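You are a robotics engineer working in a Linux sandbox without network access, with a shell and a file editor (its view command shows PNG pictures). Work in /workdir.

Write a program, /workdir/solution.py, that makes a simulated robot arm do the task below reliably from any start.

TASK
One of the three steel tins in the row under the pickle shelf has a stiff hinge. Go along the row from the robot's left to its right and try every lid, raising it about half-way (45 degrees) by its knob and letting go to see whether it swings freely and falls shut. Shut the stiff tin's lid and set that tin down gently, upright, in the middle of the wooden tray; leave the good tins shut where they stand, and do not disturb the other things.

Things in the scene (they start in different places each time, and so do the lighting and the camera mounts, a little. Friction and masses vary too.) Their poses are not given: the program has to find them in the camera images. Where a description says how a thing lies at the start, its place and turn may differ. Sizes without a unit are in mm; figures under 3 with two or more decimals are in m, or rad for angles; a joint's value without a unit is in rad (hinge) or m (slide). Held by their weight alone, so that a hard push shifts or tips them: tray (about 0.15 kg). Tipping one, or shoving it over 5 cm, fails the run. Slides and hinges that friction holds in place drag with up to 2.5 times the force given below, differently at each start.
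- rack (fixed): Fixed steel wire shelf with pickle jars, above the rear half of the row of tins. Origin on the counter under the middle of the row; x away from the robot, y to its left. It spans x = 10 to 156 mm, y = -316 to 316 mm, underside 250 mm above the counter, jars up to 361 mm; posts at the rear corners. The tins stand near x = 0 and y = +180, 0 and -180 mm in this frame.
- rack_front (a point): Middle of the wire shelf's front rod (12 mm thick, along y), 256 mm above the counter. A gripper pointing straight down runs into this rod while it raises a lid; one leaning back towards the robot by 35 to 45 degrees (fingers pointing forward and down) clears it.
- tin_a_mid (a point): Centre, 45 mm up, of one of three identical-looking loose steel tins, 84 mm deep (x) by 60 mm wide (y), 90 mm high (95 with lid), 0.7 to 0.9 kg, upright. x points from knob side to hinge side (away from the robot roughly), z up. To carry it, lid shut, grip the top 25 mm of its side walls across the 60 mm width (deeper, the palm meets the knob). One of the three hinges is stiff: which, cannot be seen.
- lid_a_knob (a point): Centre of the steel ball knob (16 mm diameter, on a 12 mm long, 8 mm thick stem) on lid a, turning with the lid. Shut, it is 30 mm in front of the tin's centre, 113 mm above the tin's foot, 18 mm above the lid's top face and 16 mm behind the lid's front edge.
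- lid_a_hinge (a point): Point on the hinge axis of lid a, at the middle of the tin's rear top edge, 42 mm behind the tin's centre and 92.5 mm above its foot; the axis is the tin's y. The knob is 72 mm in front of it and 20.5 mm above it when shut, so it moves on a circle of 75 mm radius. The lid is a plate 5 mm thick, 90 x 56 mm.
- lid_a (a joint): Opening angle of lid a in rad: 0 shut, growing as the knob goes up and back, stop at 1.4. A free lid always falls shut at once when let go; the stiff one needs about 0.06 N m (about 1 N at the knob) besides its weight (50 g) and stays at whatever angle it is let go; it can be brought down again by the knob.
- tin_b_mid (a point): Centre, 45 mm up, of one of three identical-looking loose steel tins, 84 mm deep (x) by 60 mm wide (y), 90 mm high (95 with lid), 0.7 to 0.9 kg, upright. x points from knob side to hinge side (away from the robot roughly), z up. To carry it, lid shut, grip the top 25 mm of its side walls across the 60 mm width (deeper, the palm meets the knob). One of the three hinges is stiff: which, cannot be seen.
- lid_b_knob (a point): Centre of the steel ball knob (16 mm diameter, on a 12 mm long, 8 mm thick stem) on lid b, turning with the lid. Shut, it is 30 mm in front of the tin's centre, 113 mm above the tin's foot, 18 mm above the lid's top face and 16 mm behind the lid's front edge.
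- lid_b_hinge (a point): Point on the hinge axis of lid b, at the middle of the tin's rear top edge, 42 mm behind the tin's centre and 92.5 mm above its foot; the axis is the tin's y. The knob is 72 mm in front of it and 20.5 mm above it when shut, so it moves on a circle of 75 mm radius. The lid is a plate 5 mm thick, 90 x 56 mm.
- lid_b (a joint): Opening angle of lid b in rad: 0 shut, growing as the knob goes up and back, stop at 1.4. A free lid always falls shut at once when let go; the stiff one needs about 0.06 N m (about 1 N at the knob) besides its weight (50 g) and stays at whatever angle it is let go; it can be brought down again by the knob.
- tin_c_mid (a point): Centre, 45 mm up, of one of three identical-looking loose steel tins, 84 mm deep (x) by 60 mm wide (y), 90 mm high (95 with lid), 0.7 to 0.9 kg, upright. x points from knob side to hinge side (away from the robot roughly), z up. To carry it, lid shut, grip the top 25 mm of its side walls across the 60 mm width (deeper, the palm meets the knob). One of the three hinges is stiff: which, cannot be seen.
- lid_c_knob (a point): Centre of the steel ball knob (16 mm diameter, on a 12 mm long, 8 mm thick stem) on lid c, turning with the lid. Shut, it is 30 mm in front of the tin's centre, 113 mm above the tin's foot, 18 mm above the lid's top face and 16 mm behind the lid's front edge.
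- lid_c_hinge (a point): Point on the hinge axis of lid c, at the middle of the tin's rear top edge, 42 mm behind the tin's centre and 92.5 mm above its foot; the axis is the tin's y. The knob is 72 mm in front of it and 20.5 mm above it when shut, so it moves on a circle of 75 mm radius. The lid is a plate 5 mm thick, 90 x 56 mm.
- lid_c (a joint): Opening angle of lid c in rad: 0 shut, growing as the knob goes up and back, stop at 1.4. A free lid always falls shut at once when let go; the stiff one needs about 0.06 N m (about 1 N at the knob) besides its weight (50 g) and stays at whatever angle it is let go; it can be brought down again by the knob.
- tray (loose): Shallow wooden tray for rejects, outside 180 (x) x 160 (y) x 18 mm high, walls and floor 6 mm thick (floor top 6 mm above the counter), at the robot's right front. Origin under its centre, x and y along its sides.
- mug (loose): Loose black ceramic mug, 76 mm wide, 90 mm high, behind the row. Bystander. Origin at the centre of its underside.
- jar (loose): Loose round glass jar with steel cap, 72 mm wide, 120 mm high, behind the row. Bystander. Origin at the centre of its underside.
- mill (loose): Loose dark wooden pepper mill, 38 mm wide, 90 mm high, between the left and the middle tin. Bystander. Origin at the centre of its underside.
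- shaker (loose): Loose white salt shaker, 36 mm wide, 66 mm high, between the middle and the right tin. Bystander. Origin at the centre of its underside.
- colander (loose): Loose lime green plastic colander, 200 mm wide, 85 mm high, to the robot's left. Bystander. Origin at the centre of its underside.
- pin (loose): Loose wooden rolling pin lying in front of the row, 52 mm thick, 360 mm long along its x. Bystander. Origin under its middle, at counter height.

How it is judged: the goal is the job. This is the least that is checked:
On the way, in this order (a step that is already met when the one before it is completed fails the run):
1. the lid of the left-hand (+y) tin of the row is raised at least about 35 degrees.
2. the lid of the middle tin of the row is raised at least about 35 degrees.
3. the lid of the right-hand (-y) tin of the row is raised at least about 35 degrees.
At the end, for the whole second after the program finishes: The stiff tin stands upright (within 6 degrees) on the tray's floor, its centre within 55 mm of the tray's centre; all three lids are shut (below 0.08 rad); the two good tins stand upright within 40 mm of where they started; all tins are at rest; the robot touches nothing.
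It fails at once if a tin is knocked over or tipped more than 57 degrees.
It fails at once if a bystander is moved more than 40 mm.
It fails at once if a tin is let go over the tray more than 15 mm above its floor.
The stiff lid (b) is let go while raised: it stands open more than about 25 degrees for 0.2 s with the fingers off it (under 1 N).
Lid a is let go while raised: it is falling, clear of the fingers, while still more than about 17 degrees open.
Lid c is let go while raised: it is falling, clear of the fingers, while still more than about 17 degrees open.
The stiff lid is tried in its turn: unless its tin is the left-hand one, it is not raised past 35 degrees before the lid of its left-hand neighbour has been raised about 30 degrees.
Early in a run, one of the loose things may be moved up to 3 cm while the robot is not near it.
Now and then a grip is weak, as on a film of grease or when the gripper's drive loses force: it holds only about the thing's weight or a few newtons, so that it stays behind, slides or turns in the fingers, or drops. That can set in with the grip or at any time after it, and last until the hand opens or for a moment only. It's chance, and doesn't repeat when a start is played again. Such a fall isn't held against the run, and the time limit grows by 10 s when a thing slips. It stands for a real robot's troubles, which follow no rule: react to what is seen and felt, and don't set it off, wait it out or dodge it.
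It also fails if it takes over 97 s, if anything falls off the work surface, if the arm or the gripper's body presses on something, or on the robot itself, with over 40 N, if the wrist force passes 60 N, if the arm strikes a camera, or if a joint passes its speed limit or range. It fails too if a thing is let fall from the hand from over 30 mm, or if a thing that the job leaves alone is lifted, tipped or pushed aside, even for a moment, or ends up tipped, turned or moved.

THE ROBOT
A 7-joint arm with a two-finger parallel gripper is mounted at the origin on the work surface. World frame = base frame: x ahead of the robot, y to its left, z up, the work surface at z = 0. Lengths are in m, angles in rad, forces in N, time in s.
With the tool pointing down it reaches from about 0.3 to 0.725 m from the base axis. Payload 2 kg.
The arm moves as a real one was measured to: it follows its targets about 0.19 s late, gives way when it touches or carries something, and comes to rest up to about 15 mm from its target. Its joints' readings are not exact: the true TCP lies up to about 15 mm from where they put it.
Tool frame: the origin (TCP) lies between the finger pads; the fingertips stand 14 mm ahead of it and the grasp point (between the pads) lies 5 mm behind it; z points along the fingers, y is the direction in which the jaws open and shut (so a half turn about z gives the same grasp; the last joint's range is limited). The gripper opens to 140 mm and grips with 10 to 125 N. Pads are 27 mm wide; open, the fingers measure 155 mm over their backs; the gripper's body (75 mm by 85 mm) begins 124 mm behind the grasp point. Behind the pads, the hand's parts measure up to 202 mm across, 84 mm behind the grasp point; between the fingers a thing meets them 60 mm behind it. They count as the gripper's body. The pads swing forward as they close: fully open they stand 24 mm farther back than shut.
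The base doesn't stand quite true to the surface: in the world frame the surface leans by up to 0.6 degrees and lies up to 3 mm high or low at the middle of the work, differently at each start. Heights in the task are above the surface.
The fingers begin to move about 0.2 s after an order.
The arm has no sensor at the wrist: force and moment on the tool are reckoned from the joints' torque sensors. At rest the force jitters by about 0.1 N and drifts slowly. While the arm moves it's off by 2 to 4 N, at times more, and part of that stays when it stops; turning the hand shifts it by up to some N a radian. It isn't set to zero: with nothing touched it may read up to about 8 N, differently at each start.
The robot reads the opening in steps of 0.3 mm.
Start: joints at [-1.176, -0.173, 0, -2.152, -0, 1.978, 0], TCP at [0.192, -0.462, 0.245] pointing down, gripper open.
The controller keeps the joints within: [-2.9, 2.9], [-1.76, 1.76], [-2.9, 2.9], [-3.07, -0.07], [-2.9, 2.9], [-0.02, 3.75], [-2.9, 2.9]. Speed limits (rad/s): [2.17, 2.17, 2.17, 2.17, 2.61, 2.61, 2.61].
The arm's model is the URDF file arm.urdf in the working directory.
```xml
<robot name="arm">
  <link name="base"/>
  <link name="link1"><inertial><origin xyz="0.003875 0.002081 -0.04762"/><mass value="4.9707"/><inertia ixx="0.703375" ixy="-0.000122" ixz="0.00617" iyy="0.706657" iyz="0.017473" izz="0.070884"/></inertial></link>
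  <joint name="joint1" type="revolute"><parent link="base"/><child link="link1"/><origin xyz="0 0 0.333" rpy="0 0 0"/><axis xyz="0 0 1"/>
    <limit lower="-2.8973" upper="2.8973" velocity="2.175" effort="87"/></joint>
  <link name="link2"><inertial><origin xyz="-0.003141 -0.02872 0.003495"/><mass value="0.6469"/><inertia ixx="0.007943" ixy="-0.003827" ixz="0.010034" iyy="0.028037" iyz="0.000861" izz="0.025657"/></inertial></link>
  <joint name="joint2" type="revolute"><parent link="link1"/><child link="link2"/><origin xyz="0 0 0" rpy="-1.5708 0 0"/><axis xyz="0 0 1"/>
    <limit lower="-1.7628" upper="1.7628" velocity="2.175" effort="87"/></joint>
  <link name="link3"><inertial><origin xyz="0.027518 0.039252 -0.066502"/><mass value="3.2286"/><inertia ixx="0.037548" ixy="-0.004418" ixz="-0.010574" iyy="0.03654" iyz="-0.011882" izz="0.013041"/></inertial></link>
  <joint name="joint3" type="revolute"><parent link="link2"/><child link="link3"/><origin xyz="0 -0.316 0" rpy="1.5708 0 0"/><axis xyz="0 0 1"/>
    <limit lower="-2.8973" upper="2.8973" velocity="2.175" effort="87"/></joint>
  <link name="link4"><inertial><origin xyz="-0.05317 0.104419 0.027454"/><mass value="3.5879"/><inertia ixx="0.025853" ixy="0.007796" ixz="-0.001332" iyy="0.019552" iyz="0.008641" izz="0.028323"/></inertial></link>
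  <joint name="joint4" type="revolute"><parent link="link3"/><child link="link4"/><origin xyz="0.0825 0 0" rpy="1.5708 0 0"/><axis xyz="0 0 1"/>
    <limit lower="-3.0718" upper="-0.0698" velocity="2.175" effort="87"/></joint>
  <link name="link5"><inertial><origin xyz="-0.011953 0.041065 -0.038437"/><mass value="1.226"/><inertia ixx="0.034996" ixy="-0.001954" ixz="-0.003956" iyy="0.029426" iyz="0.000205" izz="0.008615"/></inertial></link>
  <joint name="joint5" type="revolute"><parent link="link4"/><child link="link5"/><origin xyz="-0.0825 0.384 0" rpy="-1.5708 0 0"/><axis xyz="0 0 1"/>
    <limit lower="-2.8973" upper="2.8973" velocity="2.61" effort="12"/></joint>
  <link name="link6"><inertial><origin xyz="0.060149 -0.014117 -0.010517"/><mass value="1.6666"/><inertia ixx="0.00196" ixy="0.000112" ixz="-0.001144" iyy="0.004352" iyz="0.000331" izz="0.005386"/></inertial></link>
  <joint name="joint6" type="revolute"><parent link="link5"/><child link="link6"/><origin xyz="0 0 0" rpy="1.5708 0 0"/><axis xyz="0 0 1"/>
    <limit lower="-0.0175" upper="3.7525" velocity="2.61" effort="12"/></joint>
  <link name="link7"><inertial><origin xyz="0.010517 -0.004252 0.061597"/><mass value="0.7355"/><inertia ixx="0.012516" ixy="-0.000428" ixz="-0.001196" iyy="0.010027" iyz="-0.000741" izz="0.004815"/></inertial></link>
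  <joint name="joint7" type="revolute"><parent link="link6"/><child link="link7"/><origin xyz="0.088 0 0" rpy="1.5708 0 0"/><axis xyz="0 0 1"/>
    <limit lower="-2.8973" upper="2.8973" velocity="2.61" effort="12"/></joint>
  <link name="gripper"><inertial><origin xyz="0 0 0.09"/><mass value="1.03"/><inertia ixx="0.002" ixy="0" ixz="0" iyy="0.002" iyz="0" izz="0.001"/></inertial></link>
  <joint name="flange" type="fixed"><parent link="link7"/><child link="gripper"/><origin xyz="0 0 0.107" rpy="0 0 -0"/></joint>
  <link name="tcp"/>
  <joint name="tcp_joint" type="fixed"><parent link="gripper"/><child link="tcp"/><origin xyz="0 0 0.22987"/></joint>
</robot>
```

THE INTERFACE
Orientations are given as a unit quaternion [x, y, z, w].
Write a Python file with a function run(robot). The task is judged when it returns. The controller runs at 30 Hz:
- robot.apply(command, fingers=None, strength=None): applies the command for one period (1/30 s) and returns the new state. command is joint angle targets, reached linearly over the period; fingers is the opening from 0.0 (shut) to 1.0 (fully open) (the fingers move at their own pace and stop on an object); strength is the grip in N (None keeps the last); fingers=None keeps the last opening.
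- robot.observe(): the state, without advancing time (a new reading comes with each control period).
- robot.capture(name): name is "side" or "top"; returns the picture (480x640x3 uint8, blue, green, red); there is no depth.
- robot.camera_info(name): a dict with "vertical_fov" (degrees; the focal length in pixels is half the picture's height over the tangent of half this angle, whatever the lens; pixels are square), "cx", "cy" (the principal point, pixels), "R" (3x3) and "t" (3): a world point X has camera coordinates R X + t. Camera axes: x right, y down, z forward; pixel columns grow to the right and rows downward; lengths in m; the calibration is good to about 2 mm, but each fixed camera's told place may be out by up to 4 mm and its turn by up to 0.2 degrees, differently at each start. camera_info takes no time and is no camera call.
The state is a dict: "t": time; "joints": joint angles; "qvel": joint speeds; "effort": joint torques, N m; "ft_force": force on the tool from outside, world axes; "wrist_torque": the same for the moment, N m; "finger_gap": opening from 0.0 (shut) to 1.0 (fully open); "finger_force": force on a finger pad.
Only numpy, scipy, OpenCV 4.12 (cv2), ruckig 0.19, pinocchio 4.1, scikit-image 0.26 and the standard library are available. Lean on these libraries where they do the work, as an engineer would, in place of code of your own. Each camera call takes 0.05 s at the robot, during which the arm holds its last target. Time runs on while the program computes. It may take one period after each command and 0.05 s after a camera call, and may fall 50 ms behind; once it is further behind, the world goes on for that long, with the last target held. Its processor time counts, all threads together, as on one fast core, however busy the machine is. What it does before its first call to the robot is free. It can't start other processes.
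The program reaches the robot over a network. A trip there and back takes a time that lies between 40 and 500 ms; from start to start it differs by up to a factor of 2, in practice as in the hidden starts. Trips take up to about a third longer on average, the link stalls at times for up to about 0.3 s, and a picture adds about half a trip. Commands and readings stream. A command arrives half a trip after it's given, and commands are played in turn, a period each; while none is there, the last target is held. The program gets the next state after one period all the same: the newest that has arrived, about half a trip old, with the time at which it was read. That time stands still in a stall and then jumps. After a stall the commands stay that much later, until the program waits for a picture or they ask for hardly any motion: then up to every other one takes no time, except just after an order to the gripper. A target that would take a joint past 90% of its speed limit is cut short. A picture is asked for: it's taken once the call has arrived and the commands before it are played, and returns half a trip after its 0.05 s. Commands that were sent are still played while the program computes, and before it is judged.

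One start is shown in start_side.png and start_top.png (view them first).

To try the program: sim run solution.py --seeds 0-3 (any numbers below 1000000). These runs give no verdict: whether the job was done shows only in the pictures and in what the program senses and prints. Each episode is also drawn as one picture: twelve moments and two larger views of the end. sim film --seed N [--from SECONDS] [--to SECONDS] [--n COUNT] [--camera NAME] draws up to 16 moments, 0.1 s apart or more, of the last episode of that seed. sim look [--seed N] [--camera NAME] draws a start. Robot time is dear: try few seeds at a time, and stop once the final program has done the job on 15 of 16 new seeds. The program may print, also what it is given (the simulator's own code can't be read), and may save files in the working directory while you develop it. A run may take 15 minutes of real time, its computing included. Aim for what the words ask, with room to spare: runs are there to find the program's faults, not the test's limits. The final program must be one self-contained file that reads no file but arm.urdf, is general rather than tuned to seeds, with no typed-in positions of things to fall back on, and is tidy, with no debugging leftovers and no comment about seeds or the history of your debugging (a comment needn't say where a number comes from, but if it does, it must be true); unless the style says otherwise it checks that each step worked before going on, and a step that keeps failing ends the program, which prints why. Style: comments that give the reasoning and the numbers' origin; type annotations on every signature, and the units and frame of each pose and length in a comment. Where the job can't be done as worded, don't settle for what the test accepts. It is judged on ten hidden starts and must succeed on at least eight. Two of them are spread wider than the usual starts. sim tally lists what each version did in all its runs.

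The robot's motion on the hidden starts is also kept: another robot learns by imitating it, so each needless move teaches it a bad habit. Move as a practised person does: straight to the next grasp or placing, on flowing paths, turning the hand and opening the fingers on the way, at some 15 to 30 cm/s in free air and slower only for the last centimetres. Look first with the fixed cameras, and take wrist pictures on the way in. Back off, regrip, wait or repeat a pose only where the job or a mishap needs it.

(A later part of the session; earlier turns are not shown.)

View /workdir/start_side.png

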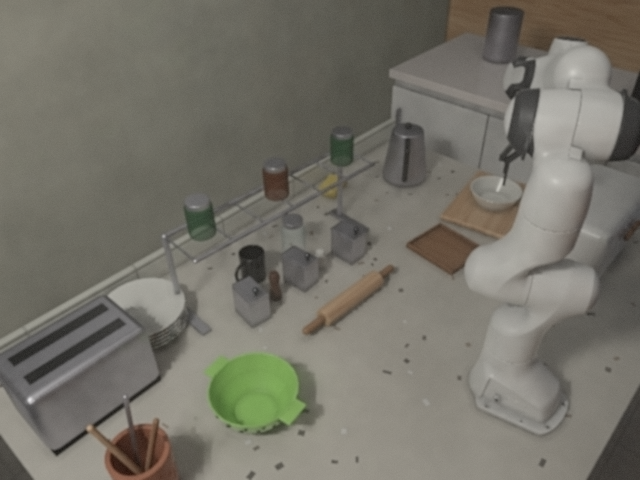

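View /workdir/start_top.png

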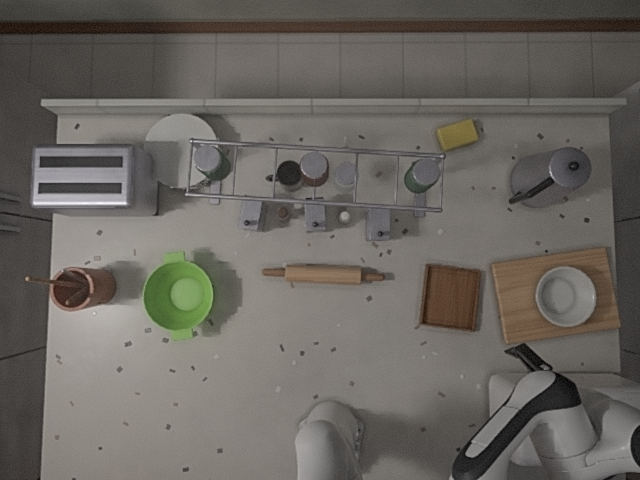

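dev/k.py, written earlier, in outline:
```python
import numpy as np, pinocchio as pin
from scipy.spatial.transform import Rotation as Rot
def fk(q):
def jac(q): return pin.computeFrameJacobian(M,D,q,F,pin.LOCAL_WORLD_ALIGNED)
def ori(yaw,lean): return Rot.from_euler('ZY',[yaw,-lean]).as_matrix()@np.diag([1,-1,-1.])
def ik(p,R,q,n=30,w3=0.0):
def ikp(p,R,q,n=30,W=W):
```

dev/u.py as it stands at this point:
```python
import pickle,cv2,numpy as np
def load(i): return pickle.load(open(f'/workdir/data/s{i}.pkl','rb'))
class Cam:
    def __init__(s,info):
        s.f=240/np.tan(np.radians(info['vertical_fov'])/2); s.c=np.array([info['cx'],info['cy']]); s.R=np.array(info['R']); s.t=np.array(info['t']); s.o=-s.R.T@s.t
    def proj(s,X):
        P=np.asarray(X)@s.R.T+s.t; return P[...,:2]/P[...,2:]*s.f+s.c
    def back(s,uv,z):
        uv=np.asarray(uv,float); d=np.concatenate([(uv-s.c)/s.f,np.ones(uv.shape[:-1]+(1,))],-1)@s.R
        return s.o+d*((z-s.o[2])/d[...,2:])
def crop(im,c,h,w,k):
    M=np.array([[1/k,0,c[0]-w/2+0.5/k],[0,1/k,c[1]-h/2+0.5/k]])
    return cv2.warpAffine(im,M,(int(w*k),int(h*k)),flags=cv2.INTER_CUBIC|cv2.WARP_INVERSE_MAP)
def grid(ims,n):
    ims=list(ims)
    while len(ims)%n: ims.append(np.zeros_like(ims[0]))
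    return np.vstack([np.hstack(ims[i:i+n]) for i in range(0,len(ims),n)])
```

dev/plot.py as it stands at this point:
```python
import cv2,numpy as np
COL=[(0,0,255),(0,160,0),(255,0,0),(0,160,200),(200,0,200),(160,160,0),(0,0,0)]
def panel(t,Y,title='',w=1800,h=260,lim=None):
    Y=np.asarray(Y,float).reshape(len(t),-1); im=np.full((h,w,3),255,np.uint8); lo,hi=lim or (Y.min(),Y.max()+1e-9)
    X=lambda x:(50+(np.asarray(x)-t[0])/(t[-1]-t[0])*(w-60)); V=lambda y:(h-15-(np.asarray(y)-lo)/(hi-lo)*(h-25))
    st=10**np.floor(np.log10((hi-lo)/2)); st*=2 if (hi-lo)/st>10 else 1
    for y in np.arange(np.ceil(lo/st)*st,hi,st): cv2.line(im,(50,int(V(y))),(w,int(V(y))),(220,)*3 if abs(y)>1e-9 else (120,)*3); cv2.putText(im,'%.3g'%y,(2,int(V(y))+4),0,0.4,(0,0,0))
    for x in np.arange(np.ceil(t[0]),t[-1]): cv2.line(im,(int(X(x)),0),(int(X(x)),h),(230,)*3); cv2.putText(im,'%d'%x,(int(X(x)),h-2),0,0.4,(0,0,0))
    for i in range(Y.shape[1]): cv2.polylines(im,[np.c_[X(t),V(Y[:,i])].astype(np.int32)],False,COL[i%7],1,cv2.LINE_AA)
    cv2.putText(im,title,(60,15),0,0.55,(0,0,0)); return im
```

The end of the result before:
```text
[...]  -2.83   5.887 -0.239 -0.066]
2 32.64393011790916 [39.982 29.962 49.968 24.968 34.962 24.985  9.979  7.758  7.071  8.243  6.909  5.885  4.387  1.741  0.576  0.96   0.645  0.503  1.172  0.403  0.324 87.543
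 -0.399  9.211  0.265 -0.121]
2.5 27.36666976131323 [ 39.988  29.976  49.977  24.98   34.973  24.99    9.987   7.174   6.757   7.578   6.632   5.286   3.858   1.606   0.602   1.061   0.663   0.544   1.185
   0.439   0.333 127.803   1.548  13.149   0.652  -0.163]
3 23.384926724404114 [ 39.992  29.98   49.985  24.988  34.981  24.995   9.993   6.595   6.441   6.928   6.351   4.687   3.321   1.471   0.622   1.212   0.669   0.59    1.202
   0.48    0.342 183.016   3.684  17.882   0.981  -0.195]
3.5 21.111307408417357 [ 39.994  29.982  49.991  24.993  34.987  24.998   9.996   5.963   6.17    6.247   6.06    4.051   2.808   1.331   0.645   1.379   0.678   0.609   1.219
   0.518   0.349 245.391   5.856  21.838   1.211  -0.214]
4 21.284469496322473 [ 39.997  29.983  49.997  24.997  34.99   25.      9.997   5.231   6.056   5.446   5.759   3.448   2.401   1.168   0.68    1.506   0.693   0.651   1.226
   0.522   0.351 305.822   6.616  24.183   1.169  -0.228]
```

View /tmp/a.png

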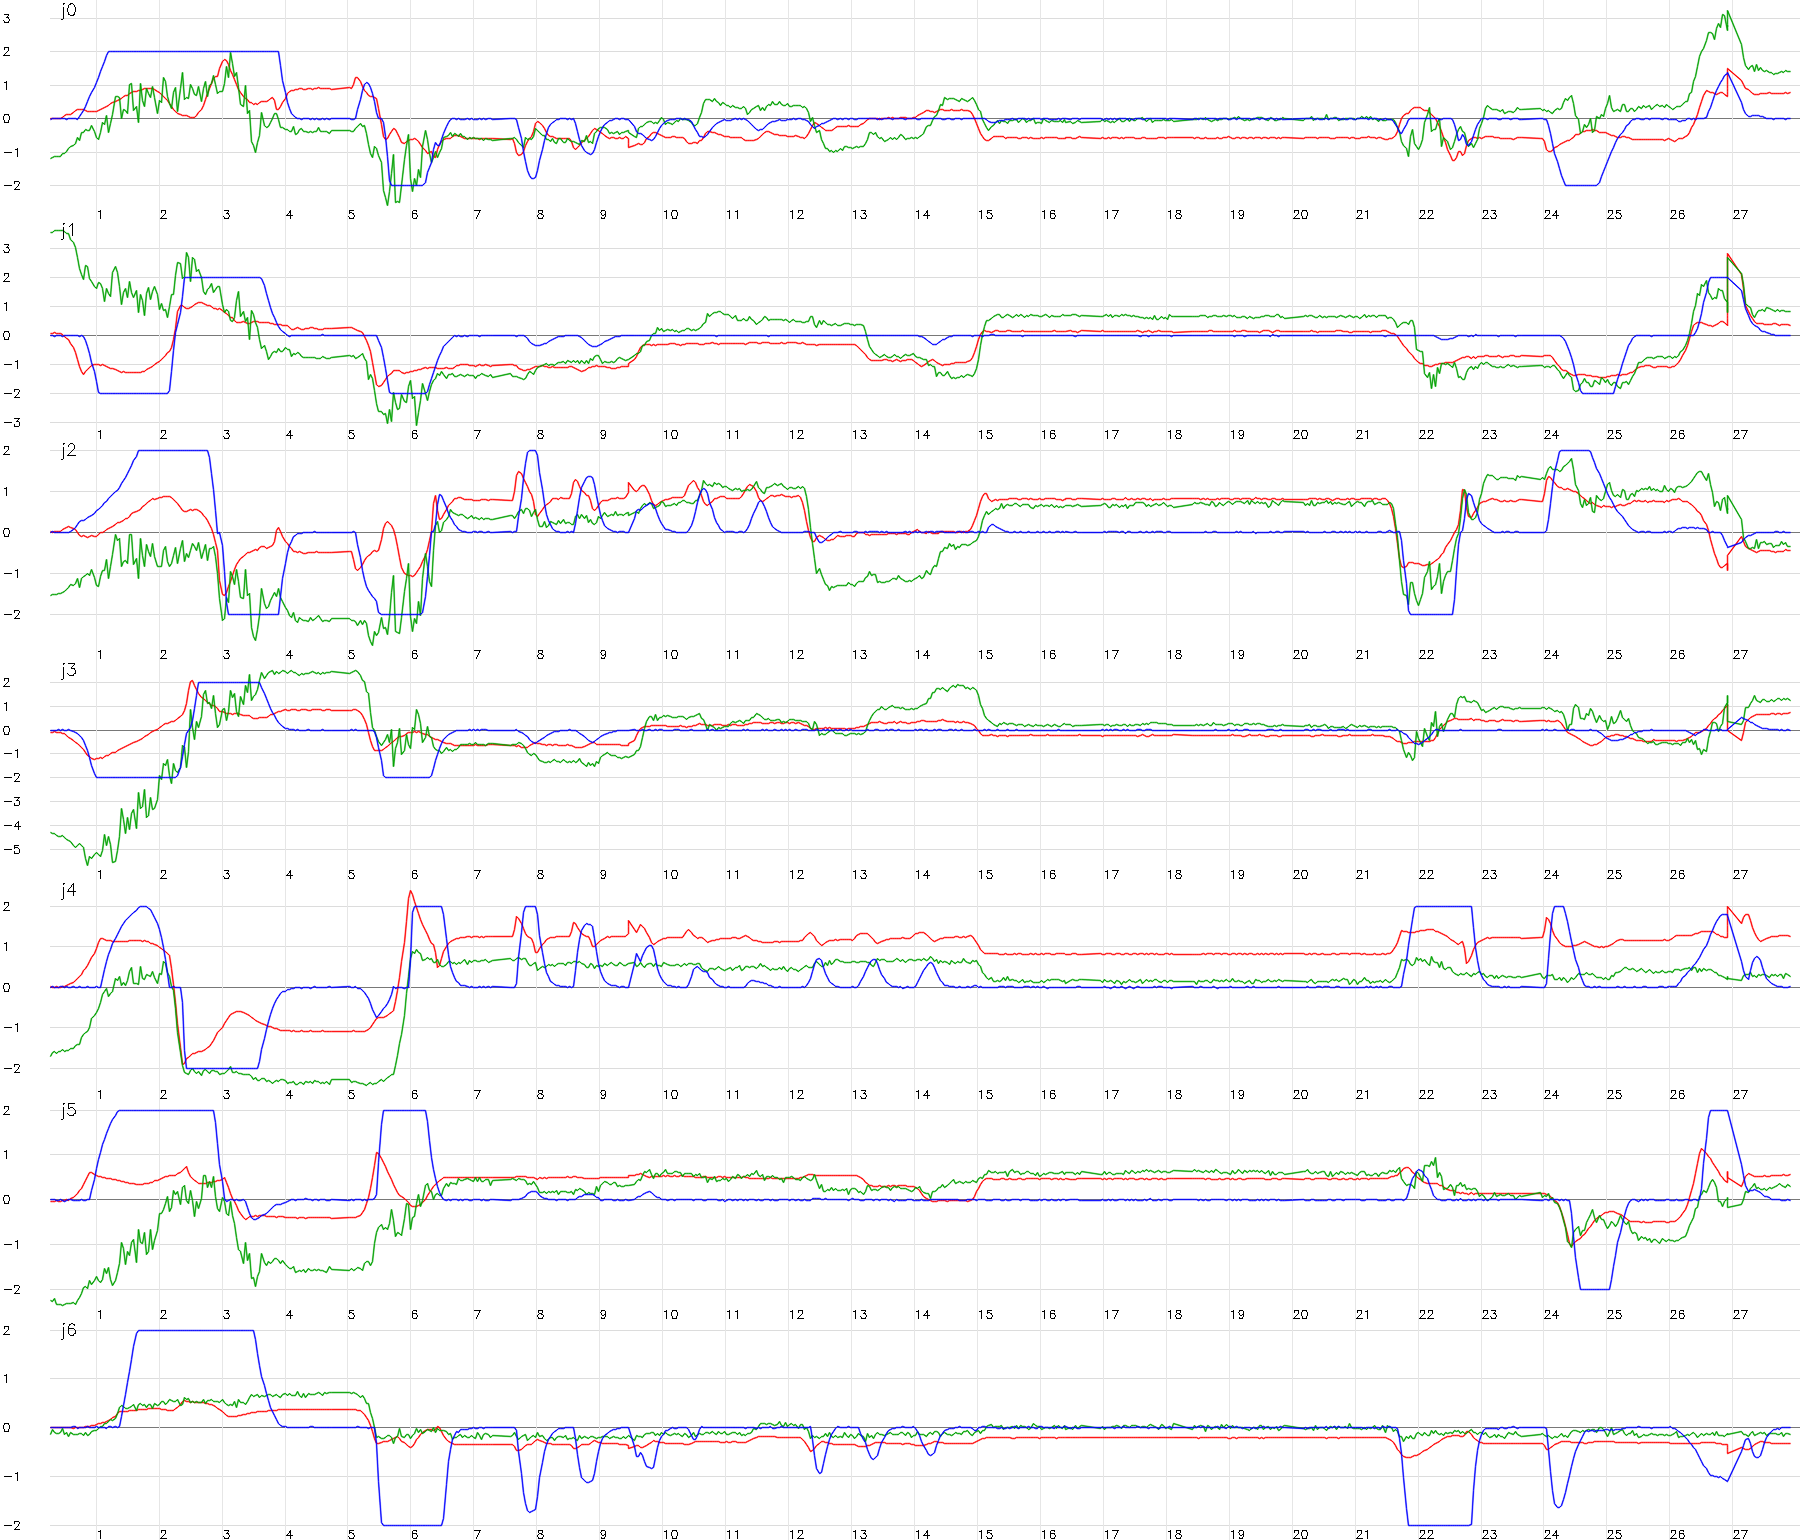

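```bash
cd /workdir; cat > dev/id.py <<'E'
import sys; sys.path.insert(0,'dev')
from k import *; from u import *; from plot import *
from scipy.optimize import least_squares
np.set_printoptions(precision=2,suppress=True,linewidth=200)
log,pics,it,isd=pickle.load(open('data/e1.pkl','rb'))
t=np.array([l[1]['t'] for l in log]); qc=np.array([l[0] for l in log]); q=np.array([l[1]['joints'] for l in log]); v=np.array([l[1]['qvel'] for l in log]); ef=np.array([l[1]['effort'] for l in log])
dt=np.diff(t)*30; print([(round(t[i],2),round(dt[i],2)) for i in np.nonzero(abs(dt-1)>.01)[0]])
g=np.array([pin.computeGeneralizedGravity(M,D,x).copy() for x in q]); Js=np.array([jac(x) for x in q])
a=np.gradient(cv2.GaussianBlur(v,(1,3),0),1/30,axis=0)
inert=np.array([pin.rnea(M,D,x,y,z).copy() for x,y,z in zip(q,v,a)])-g
Z=np.array([fk(x)[1][:,2] for x in q])
J=Js.copy(); J[:,:3]+=np.cross(J[:,3:].transpose(0,2,1),(Z*-0.22987)[:,None]).transpose(0,2,1)
good=(t<9.3)|((t>21)&(t<26.7))
idx=np.arange(len(t)); mov=(np.abs(v)>0.015)&good[:,None]
def res(x,full=False):
    Kq=x[:7];Dq=x[7:14];f=x[14:21];kx,kr,dx,dr,n=x[21:26];arm=x[26:33];b=x[33:40]
    e=np.array([np.interp(idx-n,idx,qc[:,j]) for j in range(7)]).T-q
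    w=np.einsum('nij,nj->ni',J,e)*np.r_[[kx]*3,[kr]*3]-np.einsum('nij,nj->ni',J,v)*np.r_[[dx]*3,[dr]*3]
    tau=Kq*e-Dq*v+np.einsum('nij,ni->nj',J,w)-inert-arm*a-b
    if full: return tau
    return np.r_[((tau-f*np.sign(v))[mov]),(Kq-[40,30,50,25,35,25,10])*3,b*3]
r=least_squares(res,np.r_[40,30,50,25,35,25,10,4,6,5,5,3,2,1,[.5]*7,400,15,37,2,4.2,[.1]*7,[0]*7],loss='soft_l1',f_scale=0.1)
x=r.x;print(r.cost,x[:7],x[7:14],x[14:21],x[21:26],x[26:33],x[33:],sep='\n'); tau=res(x,True)
cv2.imwrite('/tmp/a.png',np.vstack([panel(t,np.c_[tau[:,j],np.clip(v[:,j]*10,-2,2)],'j%d'%j,h=200) for j in range(7)]))
E
python dev/id.py
```

View /tmp/a.png

```text
[(np.float64(4.73), np.float64(8.75)), (np.float64(7.29), np.float64(8.75)), (np.float64(9.45), np.float64(0.0)), (np.float64(9.45), np.float64(0.0)), (np.float64(9.45), np.float64(3.0)), (np.float64(16.38), np.float64(0.5)), (np.float64(16.4), np.float64(0.0)), (np.float64(16.4), np.float64(2.5)), (np.float64(16.65), np.float64(9.0)), (np.float64(18.12), np.float64(9.0)), (np.float64(19.88), np.float64(8.75)), (np.float64(23.64), np.float64(9.0)), (np.float64(26.91), np.float64(0.25)), (np.float64(26.92), np.float64(0.0)), (np.float64(26.92), np.float64(0.0)), (np.float64(26.92), np.float64(0.0)), (np.float64(26.92), np.float64(0.0)), (np.float64(26.92), np.float64(0.0)), (np.float64(26.92), np.float64(6.75))]
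4.644274576644047
[39.99 30.   50.   25.   35.   25.   10.  ]
[5.88 8.05 7.28 6.11 4.25 2.79 1.43]
[0.83 1.05 0.47 0.99 1.2  0.62 0.41]
[375.38  15.35  39.65   2.37   3.25]
[0.28 0.37 0.27 0.25 0.14 0.09 0.06]
[ 0.19 -0.72  0.19  0.44  0.07  0.14  0.06]
```

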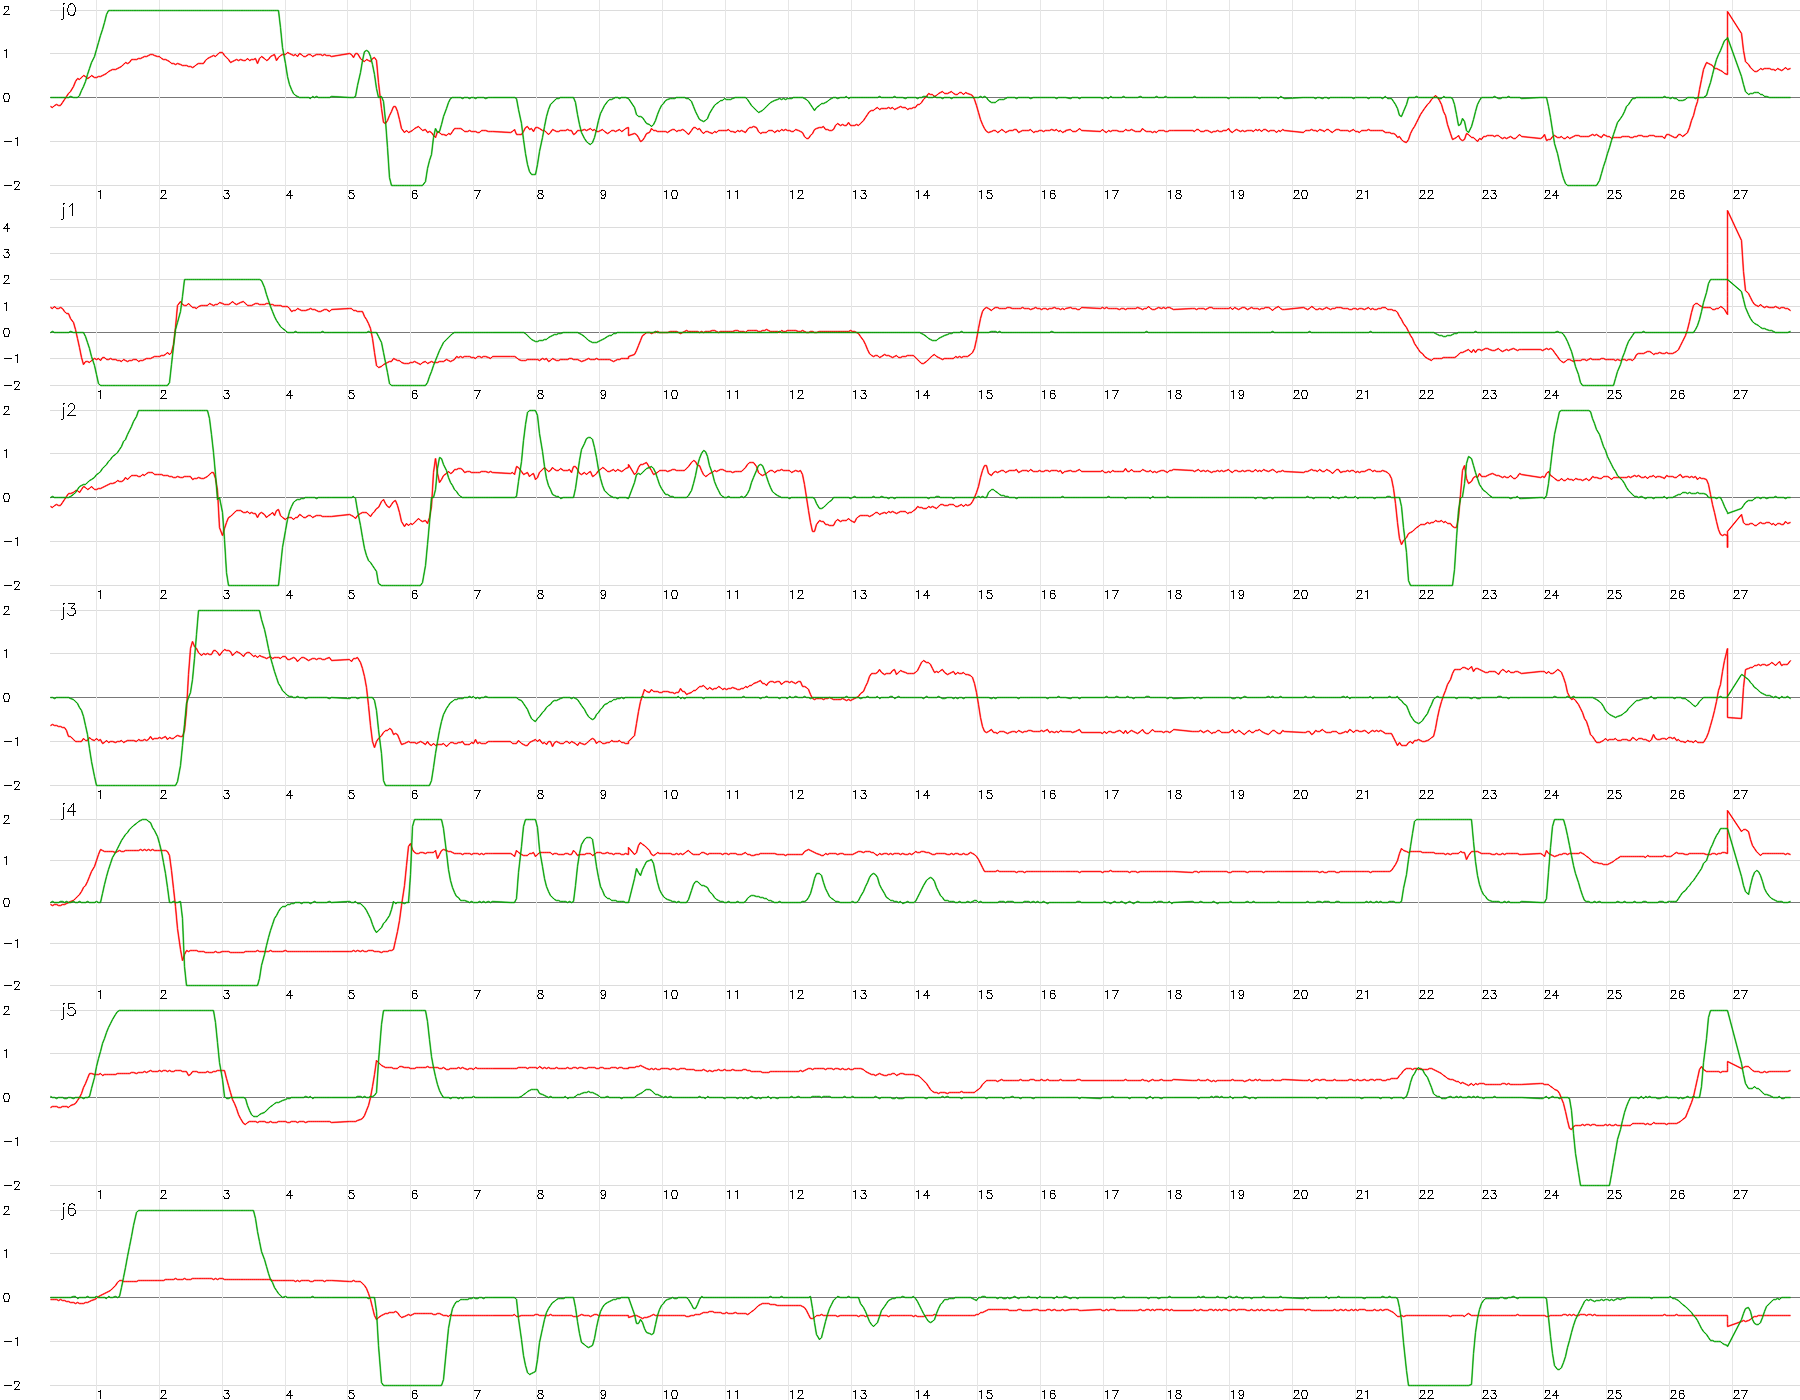

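```bash
cd /workdir; python - <<'E'
import sys; sys.path.insert(0,'dev')
from k import *; from u import *
np.set_printoptions(precision=1,suppress=True,linewidth=200)
log,pics,it,isd=pickle.load(open('data/e1.pkl','rb'))
ct=Cam(it);T=[]
for a,b,s in [pics[i] for i in (1,2,5,6)]:
    p,R=fk(s['joints']); k=5
    Z,Y=np.meshgrid(np.arange(30,-150,-1/k),np.arange(-95,95,1/k),indexing='ij')
    uv=ct.proj(p+(np.stack([0*Z+13.5,Y,Z],-1)*1e-3)@R.T).astype(np.float32)
    im=cv2.convertScaleAbs(cv2.remap(a,uv[...,0],uv[...,1],cv2.INTER_CUBIC),alpha=1.8)
    for y in range(-90,91,10):
        cv2.putText(im,str(y),((y+95)*k-10,12),0,0.4,(0,0,255))
        for z in range(-140,31,10): cv2.circle(im,((y+95)*k,(30-z)*k),1,(0,0,255),-1)
    for z in range(-140,21,10): cv2.putText(im,str(z),(0,(30-z)*k+4),0,0.4,(0,0,255))
    T.append(im)
    J=jac(s['joints']);Jf=J.copy();Jf[:3]+=np.cross(J[3:].T,-0.22987*R[:,2]).T
    K=np.diag([40,30,50,25,35,25,10.])+Jf.T@np.diag([400]*3+[15]*3)@Jf
    print((J@np.linalg.inv(K)@J.T)[:,:3]*1e3)
cv2.imwrite('/tmp/a.png',grid(T,2))
E
```

View /tmp/a.png

```text
[[ 2.1 -0.   1.2]
 [-0.   3.6  0.4]
 [ 1.2  0.4  2.7]
 [ 0.8  5.   1. ]
 [-2.8 -1.4 -4.3]
 [ 0.3  3.9  0.7]]
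[[ 2.2  0.1  1.6]
 [ 0.1  3.   0.3]
 [ 1.6  0.3  2.8]
 [ 0.9  2.6  1. ]
 [-4.2 -1.9 -5.7]
 [ 0.4  3.2  0.5]]
[[ 2.2  0.2  1.6]
 [ 0.2  2.9  0.2]
 [ 1.6  0.2  2.9]
 [ 1.   1.9  0.6]
 [-4.4 -1.5 -6. ]
 [ 0.4  2.9  0.3]]
[[ 2.2 -0.1  1.6]
 [-0.1  2.8 -0.3]
 [ 1.6 -0.3  2.8]
 [-1.4  2.  -0.8]
 [-4.4  1.3 -6. ]
 [ 0.   2.8 -0.1]]
```

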